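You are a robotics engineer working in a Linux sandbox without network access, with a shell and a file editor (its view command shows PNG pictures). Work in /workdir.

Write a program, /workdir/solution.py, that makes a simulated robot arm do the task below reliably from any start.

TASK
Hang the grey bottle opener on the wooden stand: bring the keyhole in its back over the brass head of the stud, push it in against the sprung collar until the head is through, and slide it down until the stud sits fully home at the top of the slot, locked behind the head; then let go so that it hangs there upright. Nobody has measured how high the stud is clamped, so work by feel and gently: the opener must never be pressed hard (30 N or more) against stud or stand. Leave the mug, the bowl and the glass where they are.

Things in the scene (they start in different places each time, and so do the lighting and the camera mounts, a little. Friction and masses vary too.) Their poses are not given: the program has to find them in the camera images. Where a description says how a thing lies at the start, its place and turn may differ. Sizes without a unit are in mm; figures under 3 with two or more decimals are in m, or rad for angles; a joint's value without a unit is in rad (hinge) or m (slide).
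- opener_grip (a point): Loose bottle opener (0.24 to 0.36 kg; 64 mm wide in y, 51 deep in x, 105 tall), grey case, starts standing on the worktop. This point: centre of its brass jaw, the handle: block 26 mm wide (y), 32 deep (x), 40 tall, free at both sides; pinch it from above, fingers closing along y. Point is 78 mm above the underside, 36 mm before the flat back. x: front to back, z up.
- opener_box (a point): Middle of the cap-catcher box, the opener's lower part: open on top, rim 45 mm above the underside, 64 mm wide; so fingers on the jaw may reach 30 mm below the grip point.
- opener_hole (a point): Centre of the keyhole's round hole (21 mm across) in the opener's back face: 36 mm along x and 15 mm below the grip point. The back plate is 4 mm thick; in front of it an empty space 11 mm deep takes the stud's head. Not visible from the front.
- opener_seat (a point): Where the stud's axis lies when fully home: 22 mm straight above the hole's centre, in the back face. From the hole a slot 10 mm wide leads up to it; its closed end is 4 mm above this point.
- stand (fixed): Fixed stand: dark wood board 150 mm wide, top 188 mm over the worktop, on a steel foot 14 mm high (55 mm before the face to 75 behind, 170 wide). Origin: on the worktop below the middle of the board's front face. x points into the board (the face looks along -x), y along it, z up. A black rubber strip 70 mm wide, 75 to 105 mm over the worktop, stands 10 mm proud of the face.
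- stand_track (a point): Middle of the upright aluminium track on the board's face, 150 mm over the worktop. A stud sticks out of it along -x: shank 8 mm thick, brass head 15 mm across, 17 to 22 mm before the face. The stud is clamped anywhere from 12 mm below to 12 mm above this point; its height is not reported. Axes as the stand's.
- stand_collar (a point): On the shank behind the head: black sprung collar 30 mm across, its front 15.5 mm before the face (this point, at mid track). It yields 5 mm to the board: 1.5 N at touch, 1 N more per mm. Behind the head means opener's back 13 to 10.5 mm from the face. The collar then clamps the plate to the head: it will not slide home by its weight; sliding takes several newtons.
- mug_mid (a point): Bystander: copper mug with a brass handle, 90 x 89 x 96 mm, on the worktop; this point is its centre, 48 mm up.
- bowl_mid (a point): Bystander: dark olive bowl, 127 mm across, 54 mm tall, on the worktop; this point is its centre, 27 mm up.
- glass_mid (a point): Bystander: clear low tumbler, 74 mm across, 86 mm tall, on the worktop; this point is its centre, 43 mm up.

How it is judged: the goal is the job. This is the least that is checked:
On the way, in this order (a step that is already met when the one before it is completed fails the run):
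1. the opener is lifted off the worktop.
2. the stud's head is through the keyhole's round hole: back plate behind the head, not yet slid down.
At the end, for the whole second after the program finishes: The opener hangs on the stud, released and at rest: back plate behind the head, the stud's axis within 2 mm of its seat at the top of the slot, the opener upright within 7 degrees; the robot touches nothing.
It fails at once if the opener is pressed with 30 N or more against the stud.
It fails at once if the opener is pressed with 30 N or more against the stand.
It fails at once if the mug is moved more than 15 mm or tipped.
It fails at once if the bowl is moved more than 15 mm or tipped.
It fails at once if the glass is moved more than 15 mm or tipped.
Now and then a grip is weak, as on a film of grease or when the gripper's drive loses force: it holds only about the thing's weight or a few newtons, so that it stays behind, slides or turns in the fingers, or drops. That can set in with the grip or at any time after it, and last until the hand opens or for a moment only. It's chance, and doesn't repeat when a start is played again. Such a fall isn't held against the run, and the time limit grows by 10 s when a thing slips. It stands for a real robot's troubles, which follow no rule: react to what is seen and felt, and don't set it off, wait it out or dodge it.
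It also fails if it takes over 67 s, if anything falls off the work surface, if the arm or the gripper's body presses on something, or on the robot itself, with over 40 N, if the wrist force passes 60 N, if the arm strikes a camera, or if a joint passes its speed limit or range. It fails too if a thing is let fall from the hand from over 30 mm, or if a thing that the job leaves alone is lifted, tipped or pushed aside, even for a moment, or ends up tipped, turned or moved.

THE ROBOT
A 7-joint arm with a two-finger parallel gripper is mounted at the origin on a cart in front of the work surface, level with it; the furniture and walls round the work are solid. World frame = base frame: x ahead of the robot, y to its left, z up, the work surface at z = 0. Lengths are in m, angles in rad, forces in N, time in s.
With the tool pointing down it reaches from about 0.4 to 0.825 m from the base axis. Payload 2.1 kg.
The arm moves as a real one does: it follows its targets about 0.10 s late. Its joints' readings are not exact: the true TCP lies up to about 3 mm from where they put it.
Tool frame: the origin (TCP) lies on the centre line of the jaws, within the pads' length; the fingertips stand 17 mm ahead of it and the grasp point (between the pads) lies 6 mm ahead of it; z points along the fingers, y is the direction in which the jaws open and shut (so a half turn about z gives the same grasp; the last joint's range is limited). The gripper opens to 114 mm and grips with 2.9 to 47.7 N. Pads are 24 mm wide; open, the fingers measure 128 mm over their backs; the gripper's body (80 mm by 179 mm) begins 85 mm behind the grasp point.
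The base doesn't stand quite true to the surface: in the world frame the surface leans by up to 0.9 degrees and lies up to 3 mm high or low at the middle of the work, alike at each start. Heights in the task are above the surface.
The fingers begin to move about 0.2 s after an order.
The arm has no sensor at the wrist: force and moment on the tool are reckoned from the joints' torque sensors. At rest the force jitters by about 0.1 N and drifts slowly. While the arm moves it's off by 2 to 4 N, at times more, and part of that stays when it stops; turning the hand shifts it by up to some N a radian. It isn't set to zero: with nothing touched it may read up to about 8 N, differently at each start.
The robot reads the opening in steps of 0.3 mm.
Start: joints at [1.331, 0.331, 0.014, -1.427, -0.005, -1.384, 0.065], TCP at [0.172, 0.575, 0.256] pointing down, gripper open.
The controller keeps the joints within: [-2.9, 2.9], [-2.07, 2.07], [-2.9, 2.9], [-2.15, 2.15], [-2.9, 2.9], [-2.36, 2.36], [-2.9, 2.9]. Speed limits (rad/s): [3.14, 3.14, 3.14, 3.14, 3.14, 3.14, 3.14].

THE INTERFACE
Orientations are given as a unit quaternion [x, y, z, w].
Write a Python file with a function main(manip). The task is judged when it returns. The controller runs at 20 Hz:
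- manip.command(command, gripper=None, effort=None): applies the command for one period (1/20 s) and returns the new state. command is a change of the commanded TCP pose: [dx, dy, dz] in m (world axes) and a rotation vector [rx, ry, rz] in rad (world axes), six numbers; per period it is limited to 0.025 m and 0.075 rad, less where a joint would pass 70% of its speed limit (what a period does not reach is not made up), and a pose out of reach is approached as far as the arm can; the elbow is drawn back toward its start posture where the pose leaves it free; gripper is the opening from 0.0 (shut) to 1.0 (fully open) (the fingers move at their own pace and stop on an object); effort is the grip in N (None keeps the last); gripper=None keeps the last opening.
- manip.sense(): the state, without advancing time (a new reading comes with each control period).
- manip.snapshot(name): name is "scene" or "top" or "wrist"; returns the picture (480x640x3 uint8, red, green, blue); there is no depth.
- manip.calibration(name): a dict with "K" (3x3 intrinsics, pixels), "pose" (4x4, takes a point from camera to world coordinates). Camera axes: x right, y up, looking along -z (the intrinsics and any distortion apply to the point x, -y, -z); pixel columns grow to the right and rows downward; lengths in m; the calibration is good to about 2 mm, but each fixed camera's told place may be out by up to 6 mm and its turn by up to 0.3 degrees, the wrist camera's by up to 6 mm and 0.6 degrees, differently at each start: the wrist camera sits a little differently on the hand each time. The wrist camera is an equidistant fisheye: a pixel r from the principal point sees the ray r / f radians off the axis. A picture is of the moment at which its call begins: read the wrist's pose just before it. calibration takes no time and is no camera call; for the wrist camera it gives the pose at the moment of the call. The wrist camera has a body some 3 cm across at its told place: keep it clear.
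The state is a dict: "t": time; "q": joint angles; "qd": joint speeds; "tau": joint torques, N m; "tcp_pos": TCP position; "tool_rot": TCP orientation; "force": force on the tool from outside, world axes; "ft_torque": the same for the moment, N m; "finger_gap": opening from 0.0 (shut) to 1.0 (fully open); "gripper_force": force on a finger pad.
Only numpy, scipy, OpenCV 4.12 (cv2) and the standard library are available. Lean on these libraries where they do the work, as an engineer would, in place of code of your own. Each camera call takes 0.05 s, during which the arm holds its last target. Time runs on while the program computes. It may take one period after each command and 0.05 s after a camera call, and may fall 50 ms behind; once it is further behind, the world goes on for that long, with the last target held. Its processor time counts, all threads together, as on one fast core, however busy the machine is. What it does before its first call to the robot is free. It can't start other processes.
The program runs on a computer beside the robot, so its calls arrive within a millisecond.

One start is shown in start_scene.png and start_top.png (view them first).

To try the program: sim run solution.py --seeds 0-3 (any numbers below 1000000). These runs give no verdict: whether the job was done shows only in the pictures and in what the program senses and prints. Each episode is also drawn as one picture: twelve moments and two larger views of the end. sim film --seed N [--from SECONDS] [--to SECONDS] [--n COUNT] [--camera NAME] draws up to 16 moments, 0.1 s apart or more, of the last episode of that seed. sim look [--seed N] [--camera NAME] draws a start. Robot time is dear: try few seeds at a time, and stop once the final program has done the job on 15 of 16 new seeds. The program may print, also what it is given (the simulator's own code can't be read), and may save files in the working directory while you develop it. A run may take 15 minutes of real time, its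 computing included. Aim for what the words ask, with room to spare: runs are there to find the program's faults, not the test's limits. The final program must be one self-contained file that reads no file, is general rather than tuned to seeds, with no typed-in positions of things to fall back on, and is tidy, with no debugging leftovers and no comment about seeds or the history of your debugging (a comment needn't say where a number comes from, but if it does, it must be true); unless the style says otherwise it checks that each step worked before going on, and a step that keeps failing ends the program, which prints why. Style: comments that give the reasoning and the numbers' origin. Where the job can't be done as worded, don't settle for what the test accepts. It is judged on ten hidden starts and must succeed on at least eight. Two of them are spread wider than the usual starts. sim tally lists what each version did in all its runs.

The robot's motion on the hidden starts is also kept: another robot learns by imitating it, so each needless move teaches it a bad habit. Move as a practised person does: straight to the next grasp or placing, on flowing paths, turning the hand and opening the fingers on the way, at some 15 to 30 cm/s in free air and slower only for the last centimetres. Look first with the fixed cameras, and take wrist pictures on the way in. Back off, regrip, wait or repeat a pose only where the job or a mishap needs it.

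View /workdir/start_scene.png

View /workdir/start_top.png

```bash
cd /workdir; ls -la; sim --help; sim run --help; sim look --help; sim film --help; nproc; python3 -c "import matplotlib; print('mpl')"
```

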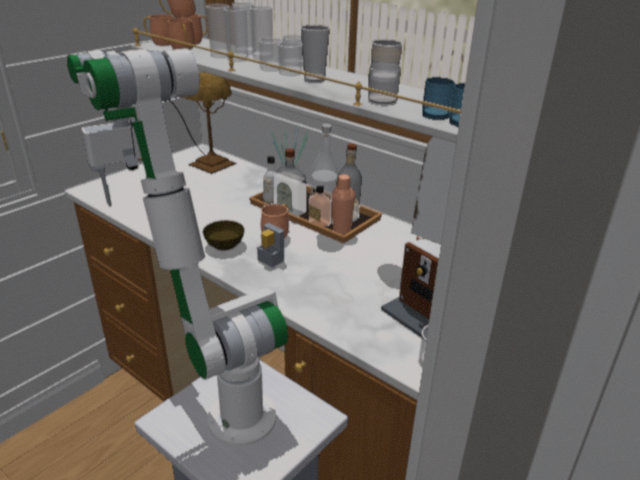

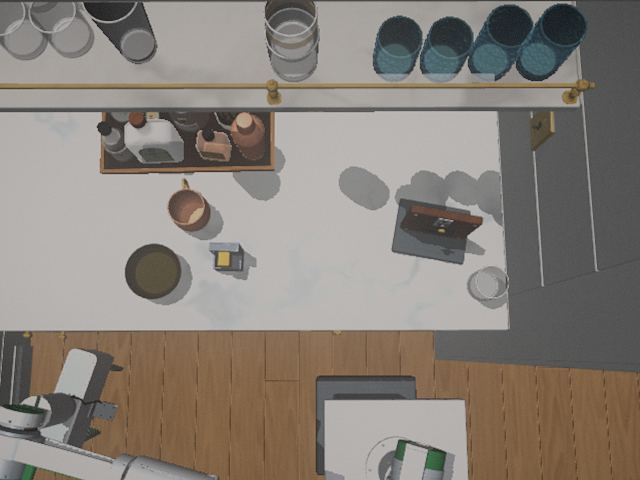

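```text
total 900
drwxr-xr-x  3 agent agent   4096 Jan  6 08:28 .
drwxr-xr-x 23 root  root    4096 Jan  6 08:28 ..
drwxr-xr-x  2 agent agent   4096 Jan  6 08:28 pics
-rw-r--r--  1 agent agent 446765 Jan  1  1970 start_scene.png
-rw-r--r--  1 agent agent 455711 Jan  1  1970 start_top.png
usage: sim [-h] {run,look,film,tally} ...

positional arguments:
  {run,look,film,tally}

options:
  -h, --help            show this help message and exit
usage: sim run [-h] [--seeds SEEDS] [--film] program

positional arguments:
  program

options:
  -h, --help     show this help message and exit
  --seeds SEEDS
  --film
usage: sim look [-h] [--seed SEED] [--camera CAMERA]

options:
  -h, --help       show this help message and exit
  --seed SEED
  --camera CAMERA
usage: sim film [-h] [--seed SEED] [--from START] [--to STOP] [--n N]
                [--camera CAMERA]

options:
  -h, --help       show this help message and exit
  --seed SEED
  --from START
  --to STOP
  --n N
  --camera CAMERA
4
Traceback (most recent call last):
  File "<string>", line 1, in <module>
    import matplotlib; print('mpl')
    ^^^^^^^^^^^^^^^^^
ModuleNotFoundError: No module named 'matplotlib'
```

```bash
cd /workdir; mkdir -p data; cat > grab.py <<'E'
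import numpy as np, cv2, pickle, time, os
def main(m):
    d={}
    s=m.sense()
    for n in ['scene','top','wrist']:
        d[n+'_cal']=m.calibration(n); d[n]=m.snapshot(n)
    d['s']=s
    print(s); print({k:v for k,v in d.items() if k.endswith('cal')})
    k=len(os.listdir('data'))
    pickle.dump(d,open('data/g%d_%d.pkl'%(k,os.getpid()),'wb'))
E
sim run grab.py --seeds 0-1; ls data pics; for s in 2 3 4 5; do sim look --seed $s --camera top; done; sim tally
```

```text
seed 0: ran (1.45 s)
  peaks (forces smoothed over 0.04 s; joint_speed as a share of its limit): {'wrist_N': 0.55, 'joint_speed': 0.01}
  printed:
    {'t': 0.0, 'q': array([ 1.32921409e+00,  3.34696591e-01,  1.67627645e-02, -1.43147692e+00,
           -4.81367651e-04, -1.38043456e+00,  6.33594834e-02]), 'qd': array([-0.00103644, -0.00181759,  0.01810739, -0.00102383,  0.01547167,
           -0.00440288, -0.00186307]), 'tau': array([  1.35466097, -20.9180843 ,   0.10200446,  10.47338152,
             0.15355022,  -0.64221992,  -0.05179921]), 'tcp_pos': array([0.17030583, 0.57486708, 0.25096059]), 'tool_rot': array([ 8.01554942e-01,  5.97910664e-01, -3.52391767e-03, -3.08755948e-04]), 'force': array([ 1.99649772,  1.73396218, -2.77021502]), 'ft_torque': array([ 0.22400444, -0.45716714, -0.12533551]), 'gripper_force': 0.0, 'finger_gap': 1.0000176149374669}
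    {'scene_cal': {'K': array([[573.51133912,   0.        , 323.50792814],
           [  0.        , 573.51133912, 249.06303753],
           [  0.        ,   0.        ,   1.        ]]), 'pose': array([[ 0.61441588,  0.41154213, -0.67314649, -0.53345175],
           [-0.78884033,  0.30424203, -0.53401098, -0.63670441],
           [-0.01496856,  0.85910992,  0.51157216,  0.87449988],
           [ 0.        ,  0.        ,  0.        ,  1.        ]])}, 'top_cal': {'K': array([[607.24769446,   0.        , 316.14051184],
           [  0.        , 607.24769446, 247.87483784],
           [  0.        ,   0.        ,   1.        ]]), 'pose': array([[ 0.00252348,  0.98251561, -0.18616314,  0.25196801],
           [-0.99995184,  0.00424486,  0.0088486 ,  0.20247037],
           [ 0.00948412,  0.18613185,  0.982479  ,  1.40431192],
           [ 0.        ,  0.        ,  0.        ,  1.        ]])}, 'wrist_cal': {'K': array([[383.03082876,   0.        , 319.0032298 ],
           [  0.        , 383.03082876, 241.52215606],
           [  0.        ,   0.        ,   1.        ]]), 'pose': array([[ 0.95857864,  0.27415619,  0.07723584,  0.1737832 ],
           [-0.28476686,  0.92808325,  0.23993607,  0.65087982],
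           [-0.00590133, -0.2519918 ,  0.96771138,  0.41245744],
           [ 0.        ,  0.        ,  0.        ,  1.        ]])}}
seed 1: ran (1.45 s)
  peaks (forces smoothed over 0.04 s; joint_speed as a share of its limit): {'wrist_N': 0.55, 'joint_speed': 0.01}
  printed:
    {'t': 0.0, 'q': array([ 1.32921548e+00,  3.34697859e-01,  1.67608349e-02, -1.43147830e+00,
           -4.80976786e-04, -1.38043090e+00,  6.33567485e-02]), 'qd': array([-0.00088029, -0.00142102,  0.02014469, -0.00010005,  0.01560571,
           -0.00521342, -0.00155714]), 'tau': array([ 8.65007034e-01, -1.89596734e+01,  2.45657720e-03,  1.13251077e+01,
           -3.23226177e-01,  5.90368470e-01, -5.29945513e-02]), 'tcp_pos': array([0.17030605, 0.57486757, 0.25095927]), 'tool_rot': array([ 8.01554282e-01,  5.97911551e-01, -3.52346006e-03, -3.08999122e-04]), 'force': array([-0.32287525, -3.15266547, -0.75479889]), 'ft_torque': array([-0.13299423,  0.03771235, -0.1212041 ]), 'gripper_force': 0.0, 'finger_gap': 1.0000176149374669}
    {'scene_cal': {'K': array([[573.51133912,   0.        , 323.50792814],
           [  0.        , 573.51133912, 249.06303753],
           [  0.        ,   0.        ,   1.        ]]), 'pose': array([[ 0.62323325,  0.39199966, -0.67669534, -0.51731557],
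           [-0.78197175,  0.32346556, -0.53281349, -0.61830014],
           [ 0.01002493,  0.86122372,  0.50812715,  0.87724534],
           [ 0.        ,  0.        ,  0.        ,  1.        ]])}, 'top_cal': {'K': array([[607.24769446,   0.        , 316.14051184],
           [  0.        , 607.24769446, 247.87483784],
           [  0.        ,   0.        ,   1.        ]]), 'pose': array([[-0.01920243,  0.98660733, -0.16197912,  0.2518016 ],
           [-0.99975782, -0.01720566,  0.0137212 ,  0.19174785],
           [ 0.01075048,  0.16220337,  0.98669879,  1.39990252],
           [ 0.        ,  0.        ,  0.        ,  1.        ]])}, 'wrist_cal': {'K': array([[383.03082876,   0.        , 319.0032298 ],
           [  0.        , 383.03082876, 241.52215606],
           [  0.        ,   0.        ,   1.        ]]), 'pose': array([[ 0.95857864,  0.27415619,  0.07723584,  0.17378202],
           [-0.28476686,  0.92808325,  0.23993607,  0.65088033],
           [-0.00590133, -0.2519918 ,  0.96771138,  0.41246321],
           [ 0.        ,  0.        ,  0.        ,  1.        ]])}}
2 run
data:
g0_865.pkl
g1_866.pkl

pics:
picture: /workdir/pics/look_1.png
picture: /workdir/pics/look_2.png
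picture: /workdir/pics/look_3.png
picture: /workdir/pics/look_4.png
version 1, grab.py: 2 runs, on seeds 0-1; peak wrist force 1 N, highest fall 0 mm, largest shift of a thing to be left alone 0 mm
The program as it stands hasn't run.
```

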